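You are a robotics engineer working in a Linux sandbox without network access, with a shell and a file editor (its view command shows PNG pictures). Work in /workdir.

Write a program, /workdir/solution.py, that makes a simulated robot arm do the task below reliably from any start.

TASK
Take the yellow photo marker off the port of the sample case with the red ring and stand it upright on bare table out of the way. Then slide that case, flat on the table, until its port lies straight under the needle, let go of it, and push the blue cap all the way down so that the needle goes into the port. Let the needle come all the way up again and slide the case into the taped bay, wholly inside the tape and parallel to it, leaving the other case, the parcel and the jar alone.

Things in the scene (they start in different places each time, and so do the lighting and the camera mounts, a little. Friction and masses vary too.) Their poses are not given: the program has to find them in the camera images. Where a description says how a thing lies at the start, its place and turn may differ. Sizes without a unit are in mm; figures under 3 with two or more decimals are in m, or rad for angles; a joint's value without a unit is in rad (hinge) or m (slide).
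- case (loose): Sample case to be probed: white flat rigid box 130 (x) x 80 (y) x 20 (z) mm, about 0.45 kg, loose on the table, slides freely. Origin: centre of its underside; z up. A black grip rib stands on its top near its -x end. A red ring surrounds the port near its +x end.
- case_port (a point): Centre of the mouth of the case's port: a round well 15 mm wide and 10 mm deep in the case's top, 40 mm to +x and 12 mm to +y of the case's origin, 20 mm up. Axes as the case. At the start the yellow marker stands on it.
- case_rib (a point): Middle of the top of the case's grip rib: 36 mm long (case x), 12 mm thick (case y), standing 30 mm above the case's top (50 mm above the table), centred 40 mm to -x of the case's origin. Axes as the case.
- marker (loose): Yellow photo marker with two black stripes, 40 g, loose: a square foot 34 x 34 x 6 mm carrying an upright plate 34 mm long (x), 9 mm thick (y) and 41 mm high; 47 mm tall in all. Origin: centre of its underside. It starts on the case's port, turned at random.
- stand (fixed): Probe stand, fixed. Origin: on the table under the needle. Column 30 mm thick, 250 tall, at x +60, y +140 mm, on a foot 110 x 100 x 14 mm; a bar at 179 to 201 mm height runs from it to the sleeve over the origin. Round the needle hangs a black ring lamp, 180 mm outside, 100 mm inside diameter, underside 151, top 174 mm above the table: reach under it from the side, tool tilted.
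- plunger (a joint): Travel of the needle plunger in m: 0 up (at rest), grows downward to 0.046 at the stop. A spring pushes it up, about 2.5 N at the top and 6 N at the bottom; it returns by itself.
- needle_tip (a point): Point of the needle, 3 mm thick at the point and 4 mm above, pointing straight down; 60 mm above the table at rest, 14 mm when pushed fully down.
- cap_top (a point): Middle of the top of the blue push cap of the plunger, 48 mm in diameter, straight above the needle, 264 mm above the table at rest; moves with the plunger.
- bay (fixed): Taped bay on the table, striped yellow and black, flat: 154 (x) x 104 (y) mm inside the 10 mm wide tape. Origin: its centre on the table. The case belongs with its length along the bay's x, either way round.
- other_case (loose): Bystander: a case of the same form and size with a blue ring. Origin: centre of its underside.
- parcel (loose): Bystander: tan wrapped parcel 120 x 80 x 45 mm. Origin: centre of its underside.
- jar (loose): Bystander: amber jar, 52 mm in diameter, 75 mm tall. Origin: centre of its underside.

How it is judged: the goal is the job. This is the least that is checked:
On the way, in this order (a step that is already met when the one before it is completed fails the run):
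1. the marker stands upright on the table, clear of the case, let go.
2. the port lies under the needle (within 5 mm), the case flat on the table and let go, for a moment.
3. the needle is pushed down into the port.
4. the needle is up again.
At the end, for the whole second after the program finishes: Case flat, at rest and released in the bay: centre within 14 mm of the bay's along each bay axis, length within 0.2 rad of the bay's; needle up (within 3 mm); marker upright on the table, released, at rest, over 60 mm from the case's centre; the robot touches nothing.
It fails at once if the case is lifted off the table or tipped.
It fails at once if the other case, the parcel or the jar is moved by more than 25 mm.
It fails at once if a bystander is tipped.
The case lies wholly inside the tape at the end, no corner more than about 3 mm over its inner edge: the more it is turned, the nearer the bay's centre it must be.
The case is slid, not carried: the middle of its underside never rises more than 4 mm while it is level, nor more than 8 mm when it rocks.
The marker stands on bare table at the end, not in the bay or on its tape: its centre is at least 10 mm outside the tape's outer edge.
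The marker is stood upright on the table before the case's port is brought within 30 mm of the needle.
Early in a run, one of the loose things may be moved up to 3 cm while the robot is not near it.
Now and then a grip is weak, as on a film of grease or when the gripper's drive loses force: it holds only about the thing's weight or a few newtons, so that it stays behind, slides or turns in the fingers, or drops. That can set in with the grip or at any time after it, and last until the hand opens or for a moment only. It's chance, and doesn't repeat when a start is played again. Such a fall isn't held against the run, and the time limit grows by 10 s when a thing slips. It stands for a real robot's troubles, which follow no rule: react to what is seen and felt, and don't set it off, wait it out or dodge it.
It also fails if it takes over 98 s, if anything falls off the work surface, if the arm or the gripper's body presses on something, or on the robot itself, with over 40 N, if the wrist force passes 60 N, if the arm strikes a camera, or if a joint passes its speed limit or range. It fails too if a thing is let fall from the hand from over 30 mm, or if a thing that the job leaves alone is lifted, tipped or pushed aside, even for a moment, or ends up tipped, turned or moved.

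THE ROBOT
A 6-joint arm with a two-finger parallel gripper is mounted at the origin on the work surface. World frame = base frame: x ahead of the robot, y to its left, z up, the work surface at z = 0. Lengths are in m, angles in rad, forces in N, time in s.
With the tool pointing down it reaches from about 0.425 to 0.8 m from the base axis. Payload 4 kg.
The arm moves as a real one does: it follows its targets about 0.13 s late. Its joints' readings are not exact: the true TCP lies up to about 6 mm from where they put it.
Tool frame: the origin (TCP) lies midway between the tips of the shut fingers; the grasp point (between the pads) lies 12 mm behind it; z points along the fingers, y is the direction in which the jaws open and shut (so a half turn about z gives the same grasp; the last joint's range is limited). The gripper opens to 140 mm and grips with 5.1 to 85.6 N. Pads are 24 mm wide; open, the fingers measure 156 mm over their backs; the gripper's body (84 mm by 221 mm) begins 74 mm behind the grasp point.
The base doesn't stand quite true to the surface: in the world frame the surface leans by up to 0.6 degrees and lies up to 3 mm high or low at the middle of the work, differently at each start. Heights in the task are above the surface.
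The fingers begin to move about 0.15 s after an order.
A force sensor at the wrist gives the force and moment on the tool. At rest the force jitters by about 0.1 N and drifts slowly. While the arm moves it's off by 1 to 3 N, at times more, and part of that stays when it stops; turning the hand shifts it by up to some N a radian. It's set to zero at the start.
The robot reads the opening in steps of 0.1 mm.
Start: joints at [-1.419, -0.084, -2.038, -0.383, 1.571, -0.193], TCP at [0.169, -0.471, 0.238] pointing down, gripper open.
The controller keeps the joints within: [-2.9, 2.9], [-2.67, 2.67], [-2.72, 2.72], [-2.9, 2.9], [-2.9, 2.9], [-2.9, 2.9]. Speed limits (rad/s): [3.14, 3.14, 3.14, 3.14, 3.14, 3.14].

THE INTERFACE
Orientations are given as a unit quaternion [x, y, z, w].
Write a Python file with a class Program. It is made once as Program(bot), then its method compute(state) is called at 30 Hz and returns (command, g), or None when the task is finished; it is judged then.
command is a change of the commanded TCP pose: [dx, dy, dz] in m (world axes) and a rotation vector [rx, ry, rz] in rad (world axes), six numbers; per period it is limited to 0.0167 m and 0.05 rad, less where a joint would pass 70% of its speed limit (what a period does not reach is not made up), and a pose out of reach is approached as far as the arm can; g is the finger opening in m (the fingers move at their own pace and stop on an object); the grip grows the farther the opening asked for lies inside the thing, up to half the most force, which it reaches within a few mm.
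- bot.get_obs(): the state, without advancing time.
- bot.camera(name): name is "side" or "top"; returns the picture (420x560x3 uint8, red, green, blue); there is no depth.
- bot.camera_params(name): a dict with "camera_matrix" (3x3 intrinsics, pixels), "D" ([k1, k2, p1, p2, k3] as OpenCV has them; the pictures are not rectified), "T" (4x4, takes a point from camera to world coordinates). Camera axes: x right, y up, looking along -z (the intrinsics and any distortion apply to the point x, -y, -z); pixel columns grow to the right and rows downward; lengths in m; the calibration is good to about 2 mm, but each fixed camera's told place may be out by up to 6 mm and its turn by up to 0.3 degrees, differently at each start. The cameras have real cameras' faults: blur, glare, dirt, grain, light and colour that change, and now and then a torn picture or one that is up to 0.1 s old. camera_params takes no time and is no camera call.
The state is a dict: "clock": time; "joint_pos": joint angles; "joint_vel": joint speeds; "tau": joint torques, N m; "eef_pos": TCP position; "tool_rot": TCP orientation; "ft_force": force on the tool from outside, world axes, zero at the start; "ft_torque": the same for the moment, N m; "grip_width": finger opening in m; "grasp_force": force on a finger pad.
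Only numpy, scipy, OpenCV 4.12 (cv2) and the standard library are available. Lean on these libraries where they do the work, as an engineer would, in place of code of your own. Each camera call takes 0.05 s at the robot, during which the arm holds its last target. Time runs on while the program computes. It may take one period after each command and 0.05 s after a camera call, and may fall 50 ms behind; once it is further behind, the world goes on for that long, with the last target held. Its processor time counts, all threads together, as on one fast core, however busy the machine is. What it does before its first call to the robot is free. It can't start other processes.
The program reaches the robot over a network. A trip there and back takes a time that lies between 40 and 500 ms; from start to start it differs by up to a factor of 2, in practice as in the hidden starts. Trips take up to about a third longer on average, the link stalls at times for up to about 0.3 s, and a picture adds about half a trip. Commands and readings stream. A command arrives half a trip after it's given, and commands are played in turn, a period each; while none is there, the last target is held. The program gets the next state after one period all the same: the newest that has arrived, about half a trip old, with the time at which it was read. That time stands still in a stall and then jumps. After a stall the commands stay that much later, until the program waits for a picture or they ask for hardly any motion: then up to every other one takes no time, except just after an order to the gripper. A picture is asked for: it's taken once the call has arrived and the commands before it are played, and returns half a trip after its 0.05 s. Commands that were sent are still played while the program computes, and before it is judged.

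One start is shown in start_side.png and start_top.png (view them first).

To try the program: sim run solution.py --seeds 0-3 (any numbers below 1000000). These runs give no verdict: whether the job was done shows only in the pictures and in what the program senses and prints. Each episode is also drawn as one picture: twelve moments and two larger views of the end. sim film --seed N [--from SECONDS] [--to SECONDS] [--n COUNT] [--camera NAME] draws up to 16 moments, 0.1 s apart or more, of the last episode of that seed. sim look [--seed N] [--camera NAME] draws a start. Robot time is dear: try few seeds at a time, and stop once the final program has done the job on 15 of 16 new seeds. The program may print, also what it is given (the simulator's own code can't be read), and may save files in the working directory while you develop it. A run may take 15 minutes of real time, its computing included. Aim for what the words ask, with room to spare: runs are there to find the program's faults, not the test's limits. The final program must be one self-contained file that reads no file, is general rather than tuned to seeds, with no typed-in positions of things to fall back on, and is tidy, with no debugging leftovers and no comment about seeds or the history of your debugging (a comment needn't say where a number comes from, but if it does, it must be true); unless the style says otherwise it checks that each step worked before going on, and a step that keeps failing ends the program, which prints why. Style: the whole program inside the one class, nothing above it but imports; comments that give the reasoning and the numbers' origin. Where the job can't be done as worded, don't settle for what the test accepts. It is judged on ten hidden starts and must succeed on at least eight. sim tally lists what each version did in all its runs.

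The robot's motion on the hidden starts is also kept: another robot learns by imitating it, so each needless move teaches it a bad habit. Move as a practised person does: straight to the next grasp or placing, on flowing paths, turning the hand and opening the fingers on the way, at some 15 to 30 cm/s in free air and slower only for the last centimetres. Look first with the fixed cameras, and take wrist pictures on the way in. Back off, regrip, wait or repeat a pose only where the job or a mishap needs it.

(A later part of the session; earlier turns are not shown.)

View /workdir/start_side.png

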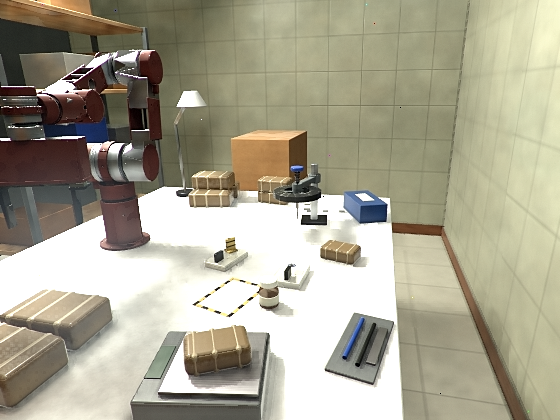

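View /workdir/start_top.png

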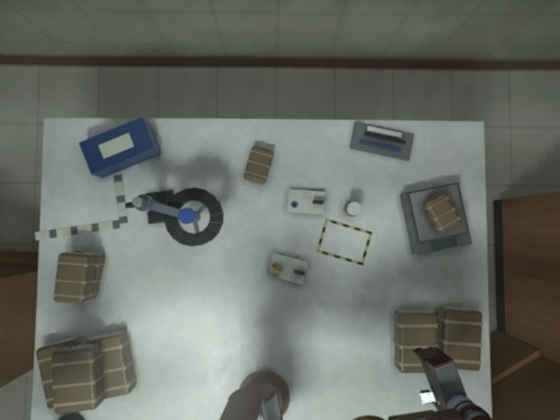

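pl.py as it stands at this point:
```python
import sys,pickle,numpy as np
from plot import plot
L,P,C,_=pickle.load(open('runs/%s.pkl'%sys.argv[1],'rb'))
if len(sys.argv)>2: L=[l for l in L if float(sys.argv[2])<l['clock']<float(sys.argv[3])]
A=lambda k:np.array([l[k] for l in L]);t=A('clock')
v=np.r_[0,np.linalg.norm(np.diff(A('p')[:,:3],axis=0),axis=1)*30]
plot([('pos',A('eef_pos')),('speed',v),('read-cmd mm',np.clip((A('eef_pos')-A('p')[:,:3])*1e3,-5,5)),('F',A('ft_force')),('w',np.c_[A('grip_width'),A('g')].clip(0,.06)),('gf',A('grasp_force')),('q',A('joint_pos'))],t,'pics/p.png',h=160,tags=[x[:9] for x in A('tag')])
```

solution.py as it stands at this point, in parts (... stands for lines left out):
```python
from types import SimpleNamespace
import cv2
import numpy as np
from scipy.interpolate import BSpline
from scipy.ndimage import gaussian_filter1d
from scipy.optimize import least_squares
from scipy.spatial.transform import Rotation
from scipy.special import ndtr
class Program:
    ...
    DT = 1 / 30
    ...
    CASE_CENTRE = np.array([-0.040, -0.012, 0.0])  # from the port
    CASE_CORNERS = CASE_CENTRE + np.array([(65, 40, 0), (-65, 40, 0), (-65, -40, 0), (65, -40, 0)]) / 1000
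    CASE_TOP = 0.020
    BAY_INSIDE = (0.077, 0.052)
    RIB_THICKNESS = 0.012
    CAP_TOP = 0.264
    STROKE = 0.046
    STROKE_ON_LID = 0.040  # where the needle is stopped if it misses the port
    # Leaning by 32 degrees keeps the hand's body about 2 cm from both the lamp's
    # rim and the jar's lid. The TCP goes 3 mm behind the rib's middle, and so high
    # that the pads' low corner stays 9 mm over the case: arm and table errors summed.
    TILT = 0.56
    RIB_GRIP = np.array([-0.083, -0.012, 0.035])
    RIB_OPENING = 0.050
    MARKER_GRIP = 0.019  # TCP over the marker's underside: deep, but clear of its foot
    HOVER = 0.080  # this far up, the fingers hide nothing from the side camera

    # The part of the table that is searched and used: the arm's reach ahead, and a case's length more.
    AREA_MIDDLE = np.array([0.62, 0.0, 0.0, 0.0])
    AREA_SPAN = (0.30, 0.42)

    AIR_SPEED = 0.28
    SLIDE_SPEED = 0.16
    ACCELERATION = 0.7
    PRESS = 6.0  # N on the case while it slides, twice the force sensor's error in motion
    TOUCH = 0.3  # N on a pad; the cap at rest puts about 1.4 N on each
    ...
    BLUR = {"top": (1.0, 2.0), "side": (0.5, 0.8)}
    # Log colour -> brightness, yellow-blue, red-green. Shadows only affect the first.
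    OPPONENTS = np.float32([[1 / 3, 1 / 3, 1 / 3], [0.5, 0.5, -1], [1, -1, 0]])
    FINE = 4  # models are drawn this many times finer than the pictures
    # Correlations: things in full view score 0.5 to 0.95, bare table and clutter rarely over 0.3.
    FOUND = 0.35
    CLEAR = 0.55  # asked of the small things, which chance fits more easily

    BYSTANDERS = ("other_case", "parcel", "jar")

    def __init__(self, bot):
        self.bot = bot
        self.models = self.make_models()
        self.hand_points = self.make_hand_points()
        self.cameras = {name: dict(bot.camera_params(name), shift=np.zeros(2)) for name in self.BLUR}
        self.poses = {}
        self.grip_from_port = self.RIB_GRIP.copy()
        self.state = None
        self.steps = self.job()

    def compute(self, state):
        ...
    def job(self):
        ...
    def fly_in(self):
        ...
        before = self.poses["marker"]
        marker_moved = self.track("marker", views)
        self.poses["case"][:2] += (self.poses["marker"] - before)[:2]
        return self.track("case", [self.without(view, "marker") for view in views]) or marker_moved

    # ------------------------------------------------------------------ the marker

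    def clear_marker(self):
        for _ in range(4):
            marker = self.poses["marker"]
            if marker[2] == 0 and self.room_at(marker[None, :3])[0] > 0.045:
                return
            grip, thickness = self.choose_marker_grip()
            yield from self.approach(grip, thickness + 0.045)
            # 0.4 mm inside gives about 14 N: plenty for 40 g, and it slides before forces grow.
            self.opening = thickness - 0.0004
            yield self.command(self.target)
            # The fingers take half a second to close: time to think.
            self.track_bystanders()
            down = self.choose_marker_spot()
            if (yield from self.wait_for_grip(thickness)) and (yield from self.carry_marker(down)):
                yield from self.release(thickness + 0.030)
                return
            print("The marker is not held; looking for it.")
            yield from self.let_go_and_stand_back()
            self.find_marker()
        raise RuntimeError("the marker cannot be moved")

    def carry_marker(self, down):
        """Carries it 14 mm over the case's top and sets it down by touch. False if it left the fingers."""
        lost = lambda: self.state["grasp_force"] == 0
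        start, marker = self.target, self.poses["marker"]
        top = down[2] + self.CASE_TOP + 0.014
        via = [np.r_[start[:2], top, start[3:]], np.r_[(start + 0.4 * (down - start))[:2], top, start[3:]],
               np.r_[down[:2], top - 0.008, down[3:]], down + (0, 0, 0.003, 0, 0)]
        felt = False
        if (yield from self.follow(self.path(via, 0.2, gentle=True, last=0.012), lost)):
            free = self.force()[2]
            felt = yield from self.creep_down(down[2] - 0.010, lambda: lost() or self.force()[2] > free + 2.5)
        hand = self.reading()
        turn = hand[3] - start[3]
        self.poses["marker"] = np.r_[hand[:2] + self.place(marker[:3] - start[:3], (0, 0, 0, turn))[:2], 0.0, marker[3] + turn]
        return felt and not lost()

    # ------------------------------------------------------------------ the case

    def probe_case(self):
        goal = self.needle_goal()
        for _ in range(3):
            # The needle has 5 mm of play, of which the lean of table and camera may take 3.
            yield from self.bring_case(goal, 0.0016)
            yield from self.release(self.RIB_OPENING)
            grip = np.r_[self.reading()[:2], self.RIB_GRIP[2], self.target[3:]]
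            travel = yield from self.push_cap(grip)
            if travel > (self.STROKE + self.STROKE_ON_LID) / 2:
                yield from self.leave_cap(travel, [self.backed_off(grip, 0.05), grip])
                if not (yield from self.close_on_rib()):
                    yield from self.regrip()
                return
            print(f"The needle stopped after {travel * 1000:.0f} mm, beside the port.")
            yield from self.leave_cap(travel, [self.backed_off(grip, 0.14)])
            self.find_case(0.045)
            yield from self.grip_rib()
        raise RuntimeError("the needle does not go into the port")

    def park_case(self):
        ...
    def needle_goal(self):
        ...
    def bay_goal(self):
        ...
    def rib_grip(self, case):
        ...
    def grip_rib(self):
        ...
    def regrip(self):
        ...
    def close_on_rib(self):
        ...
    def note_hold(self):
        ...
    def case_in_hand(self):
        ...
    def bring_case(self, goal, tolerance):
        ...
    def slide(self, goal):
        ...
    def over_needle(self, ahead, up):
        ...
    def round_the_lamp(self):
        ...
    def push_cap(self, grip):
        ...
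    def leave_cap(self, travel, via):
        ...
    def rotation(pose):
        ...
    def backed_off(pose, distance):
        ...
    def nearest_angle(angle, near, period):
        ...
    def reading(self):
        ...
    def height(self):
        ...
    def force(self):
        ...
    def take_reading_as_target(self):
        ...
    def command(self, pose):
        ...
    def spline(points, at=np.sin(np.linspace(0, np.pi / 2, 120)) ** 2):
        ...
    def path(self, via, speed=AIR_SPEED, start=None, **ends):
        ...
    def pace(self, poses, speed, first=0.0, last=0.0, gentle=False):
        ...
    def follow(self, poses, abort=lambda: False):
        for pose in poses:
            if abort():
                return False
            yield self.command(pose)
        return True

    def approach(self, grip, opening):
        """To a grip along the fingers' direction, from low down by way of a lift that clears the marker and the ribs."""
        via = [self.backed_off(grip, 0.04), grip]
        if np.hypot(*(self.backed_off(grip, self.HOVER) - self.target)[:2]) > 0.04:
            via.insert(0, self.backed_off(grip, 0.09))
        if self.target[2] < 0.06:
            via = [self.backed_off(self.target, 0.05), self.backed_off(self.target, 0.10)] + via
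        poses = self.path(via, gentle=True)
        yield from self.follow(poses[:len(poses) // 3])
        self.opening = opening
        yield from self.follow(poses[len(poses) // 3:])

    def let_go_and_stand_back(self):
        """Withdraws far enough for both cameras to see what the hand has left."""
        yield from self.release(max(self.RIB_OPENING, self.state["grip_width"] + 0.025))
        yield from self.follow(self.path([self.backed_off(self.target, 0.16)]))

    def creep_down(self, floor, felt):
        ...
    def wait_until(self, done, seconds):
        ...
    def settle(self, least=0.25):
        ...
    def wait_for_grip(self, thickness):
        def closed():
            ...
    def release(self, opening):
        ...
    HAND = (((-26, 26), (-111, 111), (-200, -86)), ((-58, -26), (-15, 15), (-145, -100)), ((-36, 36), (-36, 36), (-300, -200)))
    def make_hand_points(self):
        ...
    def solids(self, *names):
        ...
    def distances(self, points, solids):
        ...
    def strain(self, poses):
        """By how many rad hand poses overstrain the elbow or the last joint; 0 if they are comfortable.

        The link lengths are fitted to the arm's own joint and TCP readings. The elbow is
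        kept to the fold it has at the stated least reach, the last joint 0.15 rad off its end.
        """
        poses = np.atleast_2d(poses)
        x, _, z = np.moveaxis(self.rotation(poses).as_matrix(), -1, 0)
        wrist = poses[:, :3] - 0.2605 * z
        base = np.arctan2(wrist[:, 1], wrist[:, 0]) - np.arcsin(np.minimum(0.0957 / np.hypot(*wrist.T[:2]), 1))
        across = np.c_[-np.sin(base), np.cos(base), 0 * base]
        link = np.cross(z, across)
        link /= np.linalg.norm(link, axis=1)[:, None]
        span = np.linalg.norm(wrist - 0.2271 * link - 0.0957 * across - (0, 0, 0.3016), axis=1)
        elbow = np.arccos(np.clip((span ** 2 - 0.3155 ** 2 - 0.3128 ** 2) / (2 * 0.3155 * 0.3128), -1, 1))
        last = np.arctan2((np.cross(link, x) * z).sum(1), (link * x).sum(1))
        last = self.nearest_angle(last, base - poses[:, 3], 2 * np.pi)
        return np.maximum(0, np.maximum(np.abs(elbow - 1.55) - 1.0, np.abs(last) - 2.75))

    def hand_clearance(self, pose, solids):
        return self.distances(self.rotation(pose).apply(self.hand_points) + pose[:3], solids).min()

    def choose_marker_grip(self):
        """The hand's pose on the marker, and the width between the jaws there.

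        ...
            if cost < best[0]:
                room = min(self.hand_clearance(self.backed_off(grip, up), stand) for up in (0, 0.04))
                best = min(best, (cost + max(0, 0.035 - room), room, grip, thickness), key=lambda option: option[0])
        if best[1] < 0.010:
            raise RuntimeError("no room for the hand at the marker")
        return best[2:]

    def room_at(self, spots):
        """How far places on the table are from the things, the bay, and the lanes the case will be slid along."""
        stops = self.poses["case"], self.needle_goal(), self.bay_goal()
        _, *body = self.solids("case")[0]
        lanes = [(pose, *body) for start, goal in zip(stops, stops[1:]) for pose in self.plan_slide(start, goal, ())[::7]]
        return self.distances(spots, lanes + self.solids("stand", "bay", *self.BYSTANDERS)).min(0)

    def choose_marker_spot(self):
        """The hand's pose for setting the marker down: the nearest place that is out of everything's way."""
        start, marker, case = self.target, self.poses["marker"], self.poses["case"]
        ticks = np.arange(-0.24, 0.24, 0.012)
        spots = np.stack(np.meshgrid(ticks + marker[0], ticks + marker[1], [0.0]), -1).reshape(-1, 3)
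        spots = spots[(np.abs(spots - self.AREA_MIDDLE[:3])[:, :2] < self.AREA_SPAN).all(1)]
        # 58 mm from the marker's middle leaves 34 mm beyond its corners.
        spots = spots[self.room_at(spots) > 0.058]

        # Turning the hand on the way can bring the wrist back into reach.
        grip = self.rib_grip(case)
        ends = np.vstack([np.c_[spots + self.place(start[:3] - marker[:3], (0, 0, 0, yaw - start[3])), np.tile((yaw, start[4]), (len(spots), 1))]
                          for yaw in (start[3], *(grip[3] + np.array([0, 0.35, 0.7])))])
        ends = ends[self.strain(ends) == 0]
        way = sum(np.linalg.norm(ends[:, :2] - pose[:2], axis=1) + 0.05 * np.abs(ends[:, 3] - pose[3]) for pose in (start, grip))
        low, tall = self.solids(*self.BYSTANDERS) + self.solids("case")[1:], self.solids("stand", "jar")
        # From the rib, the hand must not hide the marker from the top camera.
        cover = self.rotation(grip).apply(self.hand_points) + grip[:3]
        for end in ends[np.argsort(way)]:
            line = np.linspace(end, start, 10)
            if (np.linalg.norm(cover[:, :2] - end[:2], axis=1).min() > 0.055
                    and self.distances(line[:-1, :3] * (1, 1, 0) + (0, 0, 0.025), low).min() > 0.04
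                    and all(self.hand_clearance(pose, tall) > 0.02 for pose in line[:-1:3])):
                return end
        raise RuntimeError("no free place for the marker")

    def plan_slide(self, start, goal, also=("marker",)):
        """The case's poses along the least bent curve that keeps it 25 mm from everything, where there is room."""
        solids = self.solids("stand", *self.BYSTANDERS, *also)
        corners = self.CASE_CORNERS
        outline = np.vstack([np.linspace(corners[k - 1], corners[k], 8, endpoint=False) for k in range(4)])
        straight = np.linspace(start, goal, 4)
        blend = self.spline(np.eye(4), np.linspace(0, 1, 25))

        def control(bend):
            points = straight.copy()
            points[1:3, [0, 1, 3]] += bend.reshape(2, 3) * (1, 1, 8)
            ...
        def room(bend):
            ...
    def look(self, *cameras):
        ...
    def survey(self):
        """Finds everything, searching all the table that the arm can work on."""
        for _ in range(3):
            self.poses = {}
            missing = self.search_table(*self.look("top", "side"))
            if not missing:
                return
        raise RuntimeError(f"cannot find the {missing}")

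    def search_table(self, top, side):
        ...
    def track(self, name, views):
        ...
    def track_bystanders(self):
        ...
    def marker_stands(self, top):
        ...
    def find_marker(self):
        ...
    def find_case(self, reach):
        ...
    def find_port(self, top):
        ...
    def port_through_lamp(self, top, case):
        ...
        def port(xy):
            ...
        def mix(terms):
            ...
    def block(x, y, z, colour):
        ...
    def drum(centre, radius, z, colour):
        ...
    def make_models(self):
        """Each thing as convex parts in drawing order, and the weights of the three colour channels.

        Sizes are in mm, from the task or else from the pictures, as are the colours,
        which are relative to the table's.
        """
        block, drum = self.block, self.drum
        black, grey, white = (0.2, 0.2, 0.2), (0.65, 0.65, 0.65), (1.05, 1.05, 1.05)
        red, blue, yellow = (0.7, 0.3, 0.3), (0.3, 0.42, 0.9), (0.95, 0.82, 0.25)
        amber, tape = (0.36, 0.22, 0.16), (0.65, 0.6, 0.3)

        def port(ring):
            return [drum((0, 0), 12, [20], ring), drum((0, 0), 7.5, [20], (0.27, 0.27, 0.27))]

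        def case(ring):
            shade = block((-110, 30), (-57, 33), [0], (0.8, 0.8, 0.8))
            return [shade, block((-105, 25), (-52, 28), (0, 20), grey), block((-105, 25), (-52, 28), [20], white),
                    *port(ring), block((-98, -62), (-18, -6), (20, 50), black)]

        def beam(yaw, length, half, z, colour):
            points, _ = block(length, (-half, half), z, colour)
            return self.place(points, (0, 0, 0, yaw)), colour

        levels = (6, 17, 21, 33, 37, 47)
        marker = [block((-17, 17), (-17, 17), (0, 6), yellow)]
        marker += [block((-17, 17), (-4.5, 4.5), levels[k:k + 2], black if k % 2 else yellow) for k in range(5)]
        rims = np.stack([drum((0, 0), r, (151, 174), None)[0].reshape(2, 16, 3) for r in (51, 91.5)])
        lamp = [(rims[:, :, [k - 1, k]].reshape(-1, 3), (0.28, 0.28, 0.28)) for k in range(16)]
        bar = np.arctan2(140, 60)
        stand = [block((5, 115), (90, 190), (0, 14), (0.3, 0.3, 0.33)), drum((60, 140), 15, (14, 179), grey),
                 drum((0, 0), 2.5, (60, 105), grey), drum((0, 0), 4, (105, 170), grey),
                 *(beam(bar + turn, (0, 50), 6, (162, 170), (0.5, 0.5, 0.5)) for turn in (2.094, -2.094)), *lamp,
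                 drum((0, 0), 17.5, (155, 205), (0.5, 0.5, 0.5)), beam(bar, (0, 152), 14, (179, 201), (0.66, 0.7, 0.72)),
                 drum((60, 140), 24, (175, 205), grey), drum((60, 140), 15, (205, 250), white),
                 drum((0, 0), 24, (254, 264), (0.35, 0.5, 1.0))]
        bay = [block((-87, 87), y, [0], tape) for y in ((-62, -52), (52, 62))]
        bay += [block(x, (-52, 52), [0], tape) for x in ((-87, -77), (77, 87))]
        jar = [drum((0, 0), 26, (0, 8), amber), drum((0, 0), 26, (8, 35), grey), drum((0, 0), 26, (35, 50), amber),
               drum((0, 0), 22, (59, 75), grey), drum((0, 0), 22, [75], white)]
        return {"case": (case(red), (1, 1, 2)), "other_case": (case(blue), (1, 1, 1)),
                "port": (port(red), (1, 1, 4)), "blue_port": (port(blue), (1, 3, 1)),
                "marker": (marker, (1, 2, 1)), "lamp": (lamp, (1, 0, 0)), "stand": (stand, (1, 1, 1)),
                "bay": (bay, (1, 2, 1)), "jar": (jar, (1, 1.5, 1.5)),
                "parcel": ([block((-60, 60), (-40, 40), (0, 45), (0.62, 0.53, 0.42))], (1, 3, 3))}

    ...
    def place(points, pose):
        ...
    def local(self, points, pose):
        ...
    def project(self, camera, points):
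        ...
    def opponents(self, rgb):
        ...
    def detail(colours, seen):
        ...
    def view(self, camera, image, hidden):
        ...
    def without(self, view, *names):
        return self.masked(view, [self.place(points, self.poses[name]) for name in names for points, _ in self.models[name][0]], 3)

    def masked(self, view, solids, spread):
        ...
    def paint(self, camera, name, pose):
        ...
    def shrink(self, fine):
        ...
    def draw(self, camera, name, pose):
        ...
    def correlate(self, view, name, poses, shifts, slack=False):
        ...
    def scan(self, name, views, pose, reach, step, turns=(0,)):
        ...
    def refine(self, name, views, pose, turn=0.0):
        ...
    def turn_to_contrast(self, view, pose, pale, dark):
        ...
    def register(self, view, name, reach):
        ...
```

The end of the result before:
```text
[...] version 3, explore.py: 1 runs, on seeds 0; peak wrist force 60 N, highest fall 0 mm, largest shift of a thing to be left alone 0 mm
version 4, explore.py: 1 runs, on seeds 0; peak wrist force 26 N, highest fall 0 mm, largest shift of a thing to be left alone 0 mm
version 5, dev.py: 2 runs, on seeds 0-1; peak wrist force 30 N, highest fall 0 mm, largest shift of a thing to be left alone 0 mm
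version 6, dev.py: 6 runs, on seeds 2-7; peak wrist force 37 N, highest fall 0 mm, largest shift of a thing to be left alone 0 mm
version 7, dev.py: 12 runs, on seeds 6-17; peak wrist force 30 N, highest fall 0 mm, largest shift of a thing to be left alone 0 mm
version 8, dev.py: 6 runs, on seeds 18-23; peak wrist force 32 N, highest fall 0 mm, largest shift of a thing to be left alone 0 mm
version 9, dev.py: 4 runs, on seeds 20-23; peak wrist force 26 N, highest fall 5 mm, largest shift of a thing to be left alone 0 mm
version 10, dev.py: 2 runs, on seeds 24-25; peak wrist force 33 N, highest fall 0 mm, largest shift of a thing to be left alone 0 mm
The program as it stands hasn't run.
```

```bash
cd /workdir && sed -n 674,745p solution.py; cat hole.py; ls runs; ls -lt runs | head -8
```

View /workdir/pics/z1.png

```text
        pose = self.turn_to_contrast(top, anywhere("blue_port", (0,), top), lid, rib)
        poses["other_case"], scores["other_case"] = self.refine("other_case", [top], pose, 0.06)

        # From above the jar is white on white. From the side its size changes with
        # distance, so the table is searched in three strips.
        pose, _ = max((self.scan("jar", [side], middle + (0, y, 0, 0), (span[0], span[1] / 3), 0.004)
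                       for y in np.array([-2, 0, 2]) * span[1] / 3), key=lambda found: found[1])
        poses["jar"], scores["jar"] = self.refine("jar", [top, side], pose)
        self.register(side, "marker", 3)
        return next((name for name, score in scores.items() if score < self.FOUND), None)

    def track(self, name, views):
        """Follows a thing that may have been moved by up to 3 cm. True if it clearly fits better elsewhere."""
        old = self.poses[name]
        pose, _ = self.scan(name, views, old, 0.036, 0.002)
        if np.hypot(*(pose - old)[:2]) < 0.005:
            return False
        pose, score = self.refine(name, views, pose, 0.0 if name == "jar" else 0.15)
        # The arm may hide it from one camera, but the other must then see it well.
        if (np.hypot(*(pose - old)[:2]) > 0.042 or score < self.scan(name, views, old, 0.002, 0.002)[1] + 0.1
                or max(self.scan(name, [view], pose, 0.008, 0.002)[1] for view in views) < self.CLEAR):
            return False
        self.poses[name] = pose
        return True

    def track_bystanders(self):
        """Works through the last pictures; kept for moments when the arm waits anyway."""
        views, self.unread = [self.without(view, "case", "marker") for view in self.unread], []
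        for name in self.BYSTANDERS if views else ():
            self.track(name, views)

    def marker_stands(self, top):
        """Whether the marker is seen where it was let go. Toppling would take it more than 2 cm away."""
        pose, score = self.refine("marker", [top], self.poses["marker"])
        if score > self.CLEAR:
            self.poses["marker"] = pose
        return score > self.CLEAR

    def find_marker(self):
        """Looks for a marker that the hand has lost, standing on the table or still on the case."""
        for _ in range(3):
            views = self.look("top", "side")
            yaws = np.arange(8) * np.pi / 8
            found = [self.scan("marker", views, np.r_[self.poses["marker"][:2], z, 0], 0.15, 0.003, yaws) for z in (0, self.CASE_TOP)]
            pose, score = max((self.refine("marker", views, pose, 0.2) for pose, _ in found), key=lambda fit: fit[1])
            if score > self.CLEAR:
                self.poses["marker"] = pose
                return
        raise RuntimeError("the marker is not seen standing anywhere")

    def find_case(self, reach):
        """Looks for the case round where it should be."""
        for _ in range(3):
            views = [self.without(view, "marker", "other_case") for view in self.look("top", "side")]
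            pose, _ = self.scan("case", views, self.poses["case"], reach, 0.003, np.linspace(-0.6, 0.6, 11))
            pose, score = self.refine("case", views, pose, 0.06)
            if score > self.FOUND:
                self.poses["case"] = pose
                return
        raise RuntimeError("the case is not seen")

    def find_port(self, top):
        """Corrects the held case's place by its port. False if the port is not seen."""
        pose = reckoned = self.poses["case"]
        if np.hypot(*(pose - self.poses["stand"])[:2]) < 0.03:
            for _ in range(2):
                pose, explained = self.port_through_lamp(top, pose)
            seen = explained > 0.4
            # A clear sight explains 0.7 to 0.95. A poorer one is no better than the arm's reckoning, about 2 mm.
            if explained < 0.7 and np.linalg.norm(pose - reckoned) < 0.005:
                pose = (pose + reckoned) / 2
        else:
from t2 import *
import os
def load(f):
    L,P,C,_=pickle.load(open(f,'rb'))
    return L,P,C
def mk(C,p):
    V=Program(Bot({'top_p':C['top'],'side_p':C['side'],p['cam']:[p['im']],'st':p['st']}));V.state=p['st'];V.poses={k:v.copy() for k,v in p['poses'].items()};V.cameras['side']['shift']=p['shift'].copy();return V
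def under(P): return [p for p in P if p['cam']=='top' and 'bring_case<probe' in p['tag'] and 'regrip' not in p['tag']]
if __name__=='__main__':
  O=[]
  for f in sorted(glob.glob('runs/*.pkl'),key=os.path.getmtime):
    L,P,C=load(f);u=under(P)
    p=u[-1];V=mk(C,p);v=V.look('top')[0];c=V.project('top',p['poses']['stand'][:3]+(0,0,.02));o=(c-(19,15)).astype(int)
    im=p['im'][o[1]:o[1]+32,o[0]:o[0]+32,::-1].astype(np.float32);im=(im/np.percentile(im,95)*230).clip(0,255).astype(np.uint8)
    im=cv2.resize(im,None,fx=14,fy=14,interpolation=cv2.INTER_CUBIC);m=cv2.resize(v.seen[o[1]:o[1]+32,o[0]:o[0]+32],None,fx=14,fy=14,interpolation=0).astype(np.uint8)
    cv2.drawContours(im,cv2.findContours(m,cv2.RETR_LIST,1)[0],-1,(0,255,0));cv2.circle(im,tuple(((c-o+.5)*14).astype(int)),45,(255,0,0));cv2.putText(im,f,(5,15),0,.5,(0,255,255));O.append(im)
  O+=[O[0]*0]*(-len(O)%4)
  cv2.imwrite('pics/z1.png',np.vstack([np.hstack(O[i:i+4]) for i in range(0,len(O),4)]))
18946.pkl
1989.pkl
40370.pkl
48222.pkl
59602.pkl
94795.pkl
total 60000
-rw-r--r-- 1 agent agent 14765472 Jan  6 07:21 94795.pkl
-rw-r--r-- 1 agent agent 11054415 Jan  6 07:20 1989.pkl
-rw-r--r-- 1 agent agent 14031868 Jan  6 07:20 48222.pkl
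-rw-r--r-- 1 agent agent  7188809 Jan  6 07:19 18946.pkl
-rw-r--r-- 1 agent agent  7202613 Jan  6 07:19 40370.pkl
-rw-r--r-- 1 agent agent  7185838 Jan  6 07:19 59602.pkl
```

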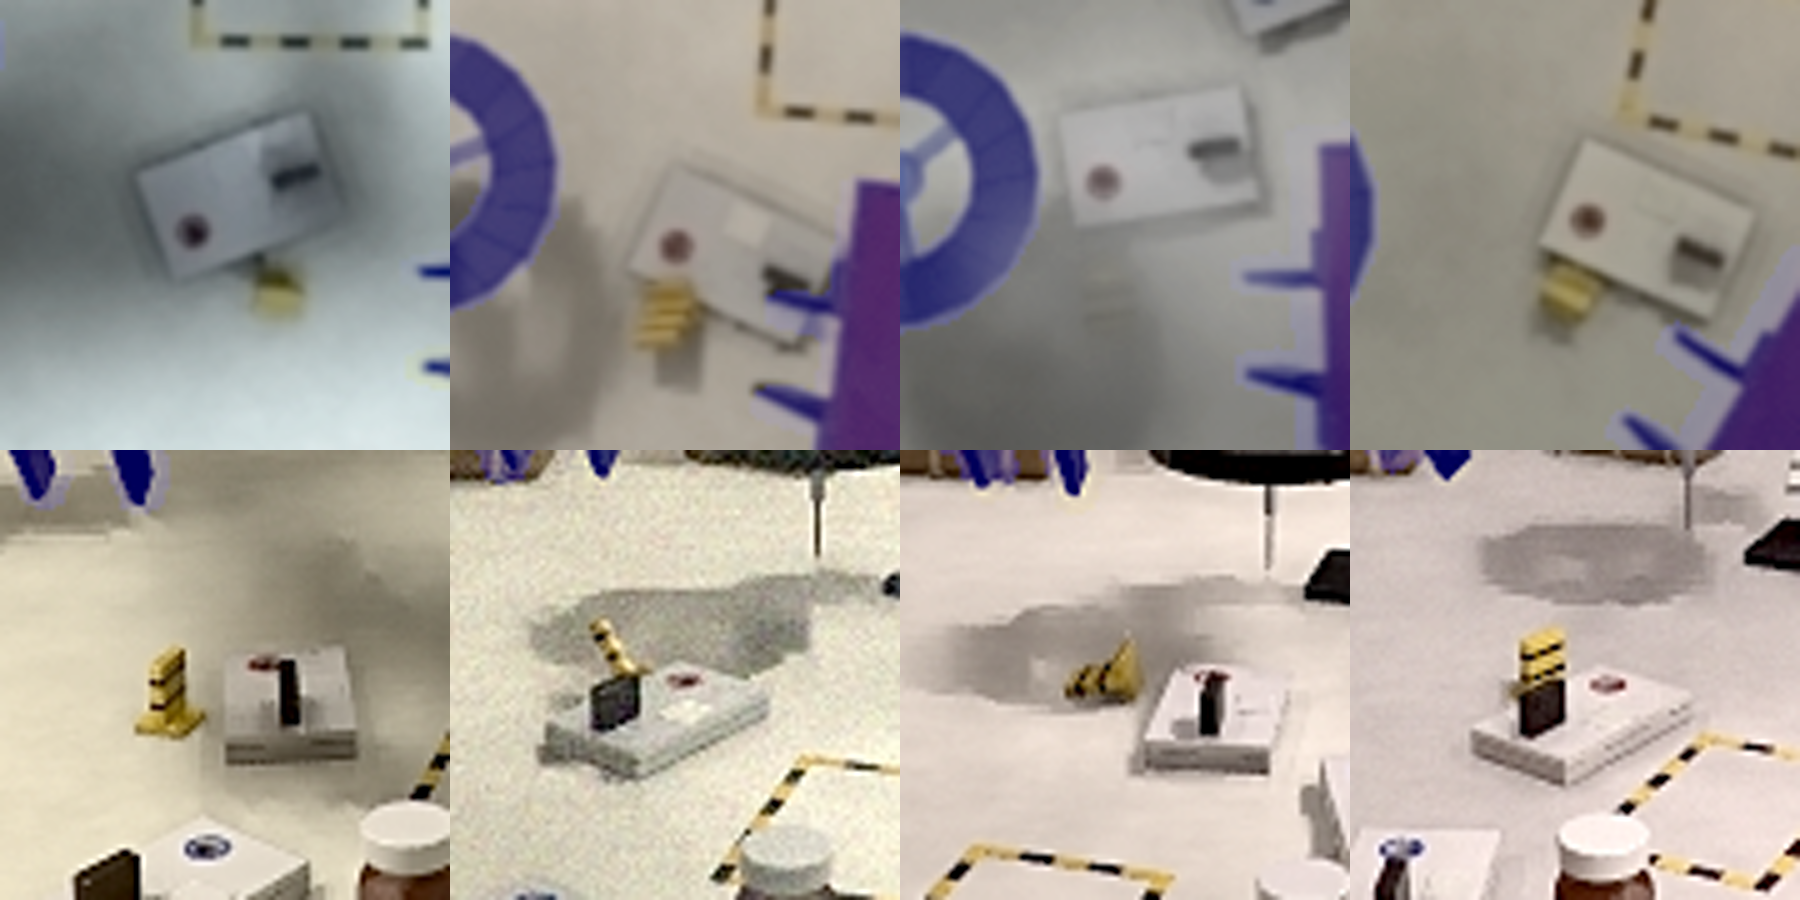

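```bash
cd /workdir && cp solution.py old/sol_before_fall.py && cat > ed.py <<'EOF'
s=open('solution.py').read()
def rep(a,b):
    global s
    assert s.count(a)==1,(s.count(a),a)
    s=s.replace(a,b)
rep('''    BYSTANDERS = ("other_case", "parcel", "jar")
''','''    BYSTANDERS = ("other_case", "parcel", "jar")
    # How a dropped marker can come to rest, as turns about its own axes: with its 34 mm
    # foot propped on the 20 mm case, on the rims of foot and plate, or flat on an edge.
    FALLS = {"marker": (0, 0, 0), "marker_propped": (0.63, 0, 0), "marker_on_face": (1.87, 0, 0), "marker_on_edge": (0, 1.57, 0)}
''')
rep('''        self.poses = {}
        self.grip_from_port''','''        self.poses = {}
        self.marker_model = "marker"
        self.grip_from_port''')
a=s.index('    def clear_marker(self):'); b=s.index('    # ------------------------------------------------------------------ the case')
s=s[:a]+'''    def clear_marker(self):
        for _ in range(5):
            marker, fallen = self.poses["marker"], self.marker_model != "marker"
            if not fallen and marker[2] == 0 and self.room_at(marker[None, :3])[0] > 0.045:
                return
            grip, thickness = self.choose_marker_grip()
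            yield from self.approach(grip, thickness + 0.045)
            if self.marker_model == "marker_on_face":
                # The plate lies lower than the arm is accurate, so the table is felt for.
                free = self.force()[2]
                yield from self.creep_down(self.height() - 0.018, lambda: self.force()[2] > free + 4)
                yield from self.follow(self.path([self.target + (0, 0, 0.003, 0, 0)]))
            # 0.4 mm inside gives about 14 N: plenty for 40 g, and it slides before forces grow.
            self.opening = thickness - 0.0004
            yield self.command(self.target)
            # The fingers take half a second to close: time to think.
            self.track_bystanders()
            down = self.choose_marker_spot()
            if not ((yield from self.wait_for_grip(thickness)) and (yield from self.carry_marker(down))):
                print("The marker is not held; looking for it.")
            elif not fallen:
                yield from self.release(thickness + 0.030)
                return
            yield from self.let_go_and_stand_back()
            self.find_marker()
        raise RuntimeError("the marker cannot be moved")

    def hold_on_marker(self):
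        """The hand's pose from the marker's origin, once both are turned so that the marker is upright."""
        hand, marker = self.target, self.poses["marker"]
        fall = self.place(self.FALLS[self.marker_model], (0, 0, 0, marker[3]))
        tilt = hand[4] + self.place(fall, (0, 0, 0, -hand[3]))[1]
        return np.r_[Rotation.from_rotvec(-fall).apply(hand[:3] - marker[:3]), hand[3], tilt]

    def carry_via(self, down):
        """The way to a place on the table, 14 mm over the case's top; the hand turns once it has left the lamp."""
        start, top = self.target, down[2] + self.CASE_TOP + 0.014
        return [np.r_[start[:2], top, start[3:]], np.r_[(start + 0.4 * (down - start))[:2], top, start[3:]],
                np.r_[down[:2], top - 0.008, down[3:]], down + (0, 0, 0.003, 0, 0)]

    def carry_marker(self, down):
        """Carries it low and sets it down by touch. False if it left the fingers."""
        lost = lambda: self.state["grasp_force"] == 0
        hold, felt = self.hold_on_marker(), False
        if (yield from self.follow(self.path(self.carry_via(down), 0.2, gentle=True, last=0.012), lost)):
            free = self.force()[2]
            felt = yield from self.creep_down(down[2] - 0.010, lambda: lost() or self.force()[2] > free + 2.5)
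        hand = self.reading()
        turn = hand[3] - hold[3]
        self.poses["marker"] = np.r_[(hand[:3] - self.place(hold[:3], (0, 0, 0, turn)))[:2], 0.0, self.poses["marker"][3] + turn]
        return felt and not lost()

'''+s[b:]
rep('''        via = [self.backed_off(grip, 0.04), grip]
        if np.hypot(*(self.backed_off(grip, self.HOVER) - self.target)[:2]) > 0.04:
            via.insert(0, self.backed_off(grip, 0.09))
        if self.target[2] < 0.06:
            via = [self.backed_off(self.target, 0.05), self.backed_off(self.target, 0.10)] + via
        poses = self.path(via, gentle=True)
''','''        poses = self.path(self.approach_via(self.target, grip), gentle=True)
''')
rep('''    def approach(self, grip, opening):
        """To a grip along the fingers' direction, from low down by way of a lift that clears the marker and the ribs."""
''','''    def approach_via(self, start, grip):
        """To a grip along the fingers' direction, from low down by way of a lift that clears the marker and the ribs."""
        via = [self.backed_off(grip, 0.04), grip]
        if np.hypot(*(self.backed_off(grip, self.HOVER) - start)[:2]) > 0.04:
            via.insert(0, self.backed_off(grip, 0.09))
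        if start[2] < 0.06:
            via = [self.backed_off(start, 0.05), self.backed_off(start, 0.10)] + via
        return via

    def approach(self, grip, opening):
''')
rep("self.backed_off(self.target, 0.16)","self.backed_off(self.target, self.STAND_BACK)")
rep('''hide nothing from the side camera
''','''hide nothing from the side camera
    STAND_BACK = 0.160  # and from here the hand hides nothing from the top one
''')
rep('''        """By how many rad hand poses overstrain the elbow or the last joint; 0 if they are comfortable.

        The link lengths are fitted to the arm's own joint and TCP readings. The elbow is
        kept to the fold it has at the stated least reach, the last joint 0.15 rad off its end.
''','''        """By about how many rad hand poses overstrain the arm; 0 if they are comfortable.

        The link lengths are fitted to the arm's own joint and TCP readings. The elbow is
        kept to the fold it has at the stated least reach, the last joint 0.15 rad off its
        end, and the forearm's end 11 cm over the table.
''')
rep('''        span = np.linalg.norm(wrist - 0.2271 * link - 0.0957 * across - (0, 0, 0.3016), axis=1)
''','''        forearm = wrist - 0.2271 * link
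        span = np.linalg.norm(forearm - 0.0957 * across - (0, 0, 0.3016), axis=1)
''')
rep('''        return np.maximum(0, np.maximum(np.abs(elbow - 1.55) - 1.0, np.abs(last) - 2.75))
''','''        return np.max([np.abs(elbow - 1.55) - 1.0, np.abs(last) - 2.75, (0.11 - forearm[:, 2]) / 0.2271], 0).clip(0)
''')
a=s.index('    def hand_clearance('); b=s.index('    def room_at(')
s=s[:a]+'''    def hand_clearance(self, poses, solids):
        """The least distance of the hand's body from the solids, over one pose or a row of them."""
        poses = np.atleast_2d(poses)
        return self.distances(self.hand_points @ self.rotation(poses).inv().as_matrix() + poses[:, None, :3], solids).min()

    def grips_on_standing_marker(self):
        """Each way to take it: cost, the hand's pose, and the width between the jaws.

        Best is the plate's faces, leaning as for the rib. If the wide body does not fit
        beside the lamp so, the hand goes askew (the jaws then turn the marker) or takes
        the plate by its edges.
        """
        marker, heading = self.poses["marker"], self.poses["case"][3]
        # If it stands beside the case, a finger has to clear the case's top.
        low = max(marker[2] + self.MARKER_GRIP, self.CASE_TOP + 0.009)
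        for quarter in range(-2, 2):
            thickness, skews = (0.034, (0,)) if quarter % 2 else (0.009, (0, -0.2, 0.2, -0.4, 0.4))
            for askew in skews:
                yaw = self.nearest_angle(marker[3], heading, np.pi) + quarter * np.pi / 2 + askew
                for tilt in (self.TILT, self.TILT / 2, 0.0):
                    # The pads' middle goes on the plate's axis.
                    tcp = self.place((0.012 * np.sin(tilt), 0, 0.012 * np.sin(tilt)), (*marker[:2], low, yaw))
                    turning = abs(yaw - heading) + self.TILT - tilt
                    yield 0.02 * (quarter % 2) + 0.03 * abs(askew) + 0.006 * turning, np.r_[tcp, yaw, tilt], thickness

    def grips_on_fallen_marker(self):
        """As above. The jaws close along the axis it fell about; the hand leans towards its top, and then tilts it upright."""
        marker, fall = self.poses["marker"], self.FALLS[self.marker_model]
        thickness = 0.034 if fall[0] else 0.009
        x, y, z = self.place(Rotation.from_rotvec(fall).apply((0, 0, 0.024)), marker)
        for side in (1, -1):
            yaw = self.nearest_angle(np.arctan2(side * (marker[1] - y), side * (marker[0] - x)), self.target[3], 2 * np.pi)
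            # At 0.95 rad the hand's bracket is still 2 cm over the table.
            for tilt in (0.95, 0.75, 0.55):
                grip = np.r_[x, y, max(z, 0.009 + 0.012 * np.sin(tilt)), yaw, side * tilt]
                tips = self.place([(0, -thickness / 2 - 0.027, 0), (0, thickness / 2 + 0.027, 0)], grip)
                if max(fall) - tilt < 1.05 and self.distances(tips, self.solids("case", *self.BYSTANDERS)).min() > 0.012:
                    yield 0.006 * (abs(yaw - self.target[3]) + tilt), grip, thickness

    def choose_marker_grip(self):
        """The hand's pose on the marker, and the width between the jaws there."""
        fallen, solids = self.marker_model != "marker", self.solids("stand", "jar")
        if fallen:
            solids += self.solids("case", "other_case", "parcel")
        best = (np.inf, 0)
        for cost, grip, thickness in sorted(self.grips_on_fallen_marker() if fallen else self.grips_on_standing_marker(), key=lambda way: way[0]):
            if cost < best[0]:
                way_in = self.spline([self.target, *self.approach_via(self.target, grip)])[9::10] if fallen else [grip, self.backed_off(grip, 0.04)]
                room = self.hand_clearance(way_in, solids)
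                best = min(best, (cost + self.strain(grip)[0] + max(0, 0.035 - room), room, grip, thickness), key=lambda way: way[0])
        if best[1] < 0.010 or self.strain(best[2])[0] > 0.15:
            raise RuntimeError("no room for the hand at the marker")
        return best[2:]

'''+s[b:]
a=s.index('        # Turning the hand on the way can'); b=s.index('        raise RuntimeError("no free place')
s=s[:a]+'''        # Turning the hand on the way can bring the wrist back into reach.
        grip, hold, fallen = self.rib_grip(case), self.hold_on_marker(), self.marker_model != "marker"
        yaws = start[3] + np.linspace(-1, 1, 5) if fallen else (start[3], grip[3], grip[3] + 0.35, grip[3] + 0.7)
        ends = np.vstack([np.c_[spots + self.place(hold[:3], (0, 0, 0, yaw - start[3])), np.tile((yaw, hold[4]), (len(spots), 1))] for yaw in yaws])
        ends = ends[self.strain(ends) == 0]
        way = sum(np.linalg.norm(ends[:, :2] - pose[:2], axis=1) + 0.05 * np.abs(ends[:, 3] - pose[3]) for pose in (start, grip))
        low, tall = self.solids(*self.BYSTANDERS) + self.solids("case")[1:], self.solids("stand", "jar")
        # From the rib, the hand must not hide the marker from the top camera.
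        cover = self.rotation(grip).apply(self.hand_points) + grip[:3]
        for end in ends[np.argsort(way)]:
            line = np.linspace(end, start, 10)[:-1]
            if (np.linalg.norm(cover[:, :2] - end[:2], axis=1).min() < 0.055
                    or self.distances(line[:, :3] * (1, 1, 0) + (0, 0, 0.025), low).min() < 0.04):
                continue
            if fallen:
                # Righting it swings the hand through a wide arc, and so does the way on to the rib.
                back = self.backed_off(end, self.STAND_BACK)
                swept = np.vstack([self.spline([start, *self.carry_via(end)])[39::10], self.spline([back, *self.approach_via(back, grip)])[:80:10]])
                if not self.strain(swept).any() and self.hand_clearance(swept, tall + low) > 0.012:
                    return end
            elif self.hand_clearance(line[::3], tall) > 0.02:
                return end
'''+s[b:]
a=s.index('    def find_marker(self):'); b=s.index('    def find_case(')
s=s[:a]+'''    def find_marker(self):
        """Looks for a marker that the hand has lost: still on the case, or standing or fallen on the table."""
        for _ in range(3):
            views = [self.without(view, "bay") for view in self.look("top", "side")]
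            rests = [(name, max(0, -min(points[:, 2].min() for points, _ in self.models[name][0]))) for name in self.FALLS]
            fits = []
            for name, z in [("marker", self.CASE_TOP), *rests]:
                pose, _ = self.scan(name, views, np.r_[self.poses["marker"][:2], z, 0], 0.15, 0.003, np.arange(16) * np.pi / 8)
                fits.append((name, *self.refine(name, views, pose, 0.2)))
            name, pose, score = max(fits, key=lambda fit: fit[2])
            if score > self.FOUND and self.well_seen(name, views, pose):
                self.marker_model, self.poses["marker"] = name, pose
                return
        raise RuntimeError("the marker is not seen anywhere")

'''+s[b:]
rep('''        # The arm may hide it from one camera, but the other must then see it well.
        if (np.hypot(*(pose - old)[:2]) > 0.042 or score < self.scan(name, views, old, 0.002, 0.002)[1] + 0.1
                or max(self.scan(name, [view], pose, 0.008, 0.002)[1] for view in views) < self.CLEAR):
            return False
        self.poses[name] = pose
        return True
''','''        if (np.hypot(*(pose - old)[:2]) > 0.042 or score < self.scan(name, views, old, 0.002, 0.002)[1] + 0.1
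                or not self.well_seen(name, views, pose)):
            return False
        self.poses[name] = pose
        return True

    def well_seen(self, name, views, pose):
        """The arm or dirt may hide a thing from one camera, but the other must then see it well."""
        return max(self.scan(name, [view], pose, 0.008, 0.002)[1] for view in views) > self.CLEAR
''')
rep('''        return {"case": (case(red)''','''        markers = {name: ([(Rotation.from_rotvec(fall).apply(points), colour) for points, colour in marker], (1, 2, 1))
                   for name, fall in self.FALLS.items()}
        return {**markers, "case": (case(red)''')
rep('''                "marker": (marker, (1, 2, 1)), "lamp"''','''                "lamp"''')
rep('''for name in names for points, _ in self.models[name][0]], 3)''','''for name in names for points, _ in self.models[name][0]], 3)''')
open('solution.py','w').write(s)
EOF
python3 ed.py && cat t2.py t5.py && cat > fm2.py <<'EOF'
from hole import *
import time
for f in sys.argv[1:]:
    L,P,C=load('runs/%s.pkl'%f);allp=[p for p in P if 'find_marker' in p['tag']]
    for k in range(0,len(allp),2):
        ps=allp[k:k+2];V=mk(C,ps[1]);V.bot.d.update({p['cam']:[p['im']] for p in ps})
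        r=V.refine;o=[]
        def rr(n,v,p,t=0):
            x=r(n,v,p,t);o.append('%s %.2f'%(n[6:],x[1]));return x
        V.refine=rr;t=time.process_time()
        try: V.find_marker()
        except RuntimeError as e: print(e)
        print(f,V.marker_model,V.poses['marker'].round(3),o[:5],'%.2fs'%(time.process_time()-t))
EOF
python3 fm2.py 48222 18946 40370 59602
```

```text
from lib import *
from solution import Program
import time,sys
cv2.setNumThreads(1)
np.set_printoptions(precision=1,suppress=True,linewidth=250)
class Bot:
    def __init__(s,d,k=0): s.d=d;s.k=k
    def camera_params(s,n): return s.d[n+'_p']
    def camera(s,n): return s.d[n][s.k]
    def get_obs(s): return s.d['st']
if __name__=='__main__':
  out=[];res=[]
  for n,d in enumerate(D):
    V=Program(Bot(d));V.state=d['st'];t0=time.process_time();V.survey();t=time.process_time()-t0;P=V.poses
    W=Program(Bot(d,1));W.state=d['st'];W.survey()
    top=V.view('top',d['top'][0],[]);side=V.view('side',d['side'][0],[])
    cap=V.refine('cap',[top],P['stand'])[0];lamp=V.refine('lamp',[top],P['stand'])[0]
    ms,sc=V.refine('marker',[side],P['marker'],.15)
    print(n,'%.2fs'%t,' '.join('%s %.2f'%(k[:4],v) for k,v in V.scores.items()),'cap',(cap-P['stand'])[:2]*1e3,'lamp',(lamp-P['stand'])[:2]*1e3,'m-port',(P['marker']-P['case'])[:2]*1e3,'rep',np.array([np.abs(P[k]-W.poses[k])[:2].max() for k in P])*1e3,'ms',(ms-P['marker'])*[1e3,1e3,0,57],'%.2f'%sc)
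    res.append(P)
    im=cv2.resize(d['top'][0][130:290,130:400,::-1],None,fx=1.5,fy=1.5,interpolation=cv2.INTER_CUBIC)
    for k in P:
        for v,_ in (V.models[k][0] if k!='stand' else V.models[k][0][-4:]):
            uv=(V.project('top',V.place(v,P[k]))-(130,130)+.5)*1.5-.5
            cv2.polylines(im,[cv2.convexHull((uv*16).astype(np.int32))],True,(0,0,255),1,8,4)
    out.append(im)
  pickle.dump(res,open('data/res2.pkl','wb'))
  cv2.imwrite('pics/o.png',np.vstack([np.hstack(out[i:i+4]) for i in range(0,36,4)]))
from t2 import *
res=pickle.load(open('data/res2.pkl','rb'))
from scipy.spatial.transform import Rotation as Rot
def ik(V,p):
    R=V.rotation(p);z=R.apply([0,0,1]);x=R.apply([1,0,0]);W=p[:3]-.2605*z
    q1=np.arctan2(W[1],W[0])-np.arcsin(.0957/np.hypot(*W[:2]));n=np.array([-np.sin(q1),np.cos(q1),0]);r=np.array([np.cos(q1),np.sin(q1),0])
    e=-np.cross(n,z);e/=np.linalg.norm(e);q6=np.arctan2(np.cross(e,x)@z,e@x)
    c=np.arctan2(e@r,e[2]);U=W-.2271*e;a,b=U@r,U[2]-.3016;d=np.hypot(a,b)
    el=np.arccos(np.clip((d*d-.3155**2-.3128**2)/(2*.3155*.3128),-1,1));q2=np.arctan2(a,b)-np.arctan2(.3128*np.sin(el),.3155+.3128*np.cos(el))
    return np.array([q1,q2,-el,c-q2-el,np.arccos(-n@z),q6])
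if __name__=='__main__':
  np.set_printoptions(precision=2)
  for n,(d,P) in enumerate(zip(D,res)):
    V=Program(Bot(d));V.state=d['st'];V.poses={k:v.copy() for k,v in P.items()};V.take_reading_as_target()
    if n==0: print(ik(V,V.target),d['st']['joint_pos'])
    t0=time.process_time();g,th=V.choose_marker_grip();t1=time.process_time();V.target=g
    room=V.hand_clearance(g,V.solids('stand'))
    spot=V.choose_marker_spot();t2=time.process_time();V.poses['marker']=np.r_[spot[:2],0,spot[3]]
    c=P['case'];b=V.bay_goal();N=np.r_[P['stand'][:3],(c[3]+b[3])/2];o='';Q=[ik(V,g),ik(V,spot)]
    outline=V.CASE_CENTRE+np.array([(x,y,0) for x in np.linspace(-.065,.065,27) for y in np.linspace(-.04,.04,17)])
    for a,e in((c,N),(N,b)):
        t3=time.process_time();r=V.plan_slide(a,e);t3=time.process_time()-t3
        dd=V.distances(V.place(outline,r.T[:,:,None]),V.solids('stand','marker',*V.BYSTANDERS)).min((0,2))
        hc=min(V.hand_clearance(V.rib_grip(p),V.solids('stand','marker',*V.BYSTANDERS)) for p in r[::4]);Q+=[ik(V,V.rib_grip(p)) for p in r[::4]]
        o+=' | %.2fs room %.0f/%.0f/%.0f hand %.0f bend %.0f'%(t3,dd[0]*1e3,dd.min()*1e3,dd[-1]*1e3,hc*1e3,np.abs(r-np.linspace(a,e,81))[:,:2].max()*1e3)
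    Q=np.array(Q)
    print(n,'%.2f %.2f'%(t1-t0,t2-t1),'dyaw %.2f tilt %.2f th %d room %.0f'%(g[3]-P['marker'][3],g[4],th*1e3,room*1e3),'spot',spot[:2],'d %.2f turn %.2f'%(np.hypot(*(spot-g)[:2]),spot[3]-g[3]),o,'q3',Q[:,2].min().round(2),'q6',Q[:,5].min().round(2))
48222 marker [ 0.5 -0.1  0.   1.7] [' 0.46', ' 0.75', '_propped 0.51', '_on_face 0.51', '_on_edge 0.52'] 1.35s
18946 marker_propped [0.5 0.  0.  4.8] [' 0.50', ' 0.49', '_propped 0.54', '_on_face 0.45', '_on_edge 0.44'] 1.44s
18946 marker_propped [0.5 0.  0.  5. ] [' 0.50', ' 0.47', '_propped 0.54', '_on_face 0.44', '_on_edge 0.43'] 1.26s
18946 marker_propped [0.5 0.  0.  4.9] [' 0.50', ' 0.46', '_propped 0.53', '_on_face 0.44', '_on_edge 0.43'] 1.10s
40370 marker_on_face [0.5 0.  0.  4.7] [' 0.25', ' 0.32', '_propped 0.32', '_on_face 0.48', '_on_edge 0.41'] 1.11s
40370 marker_on_face [0.5 0.  0.  4.7] [' 0.24', ' 0.32', '_propped 0.32', '_on_face 0.48', '_on_edge 0.40'] 1.24s
40370 marker_on_face [0.5 0.  0.  4.9] [' 0.24', ' 0.31', '_propped 0.31', '_on_face 0.47', '_on_edge 0.39'] 1.09s
59602 marker [0.5 0.  0.  1.2] [' 0.43', ' 0.50', '_propped 0.49', '_on_face 0.45', '_on_edge 0.45'] 1.15s
59602 marker [0.5 0.  0.  1.1] [' 0.43', ' 0.50', '_propped 0.50', '_on_face 0.45', '_on_edge 0.45'] 1.16s
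59602 marker_propped [0.5 0.  0.  0.4] [' 0.44', ' 0.49', '_propped 0.49', '_on_face 0.45', '_on_edge 0.46'] 1.32s
```

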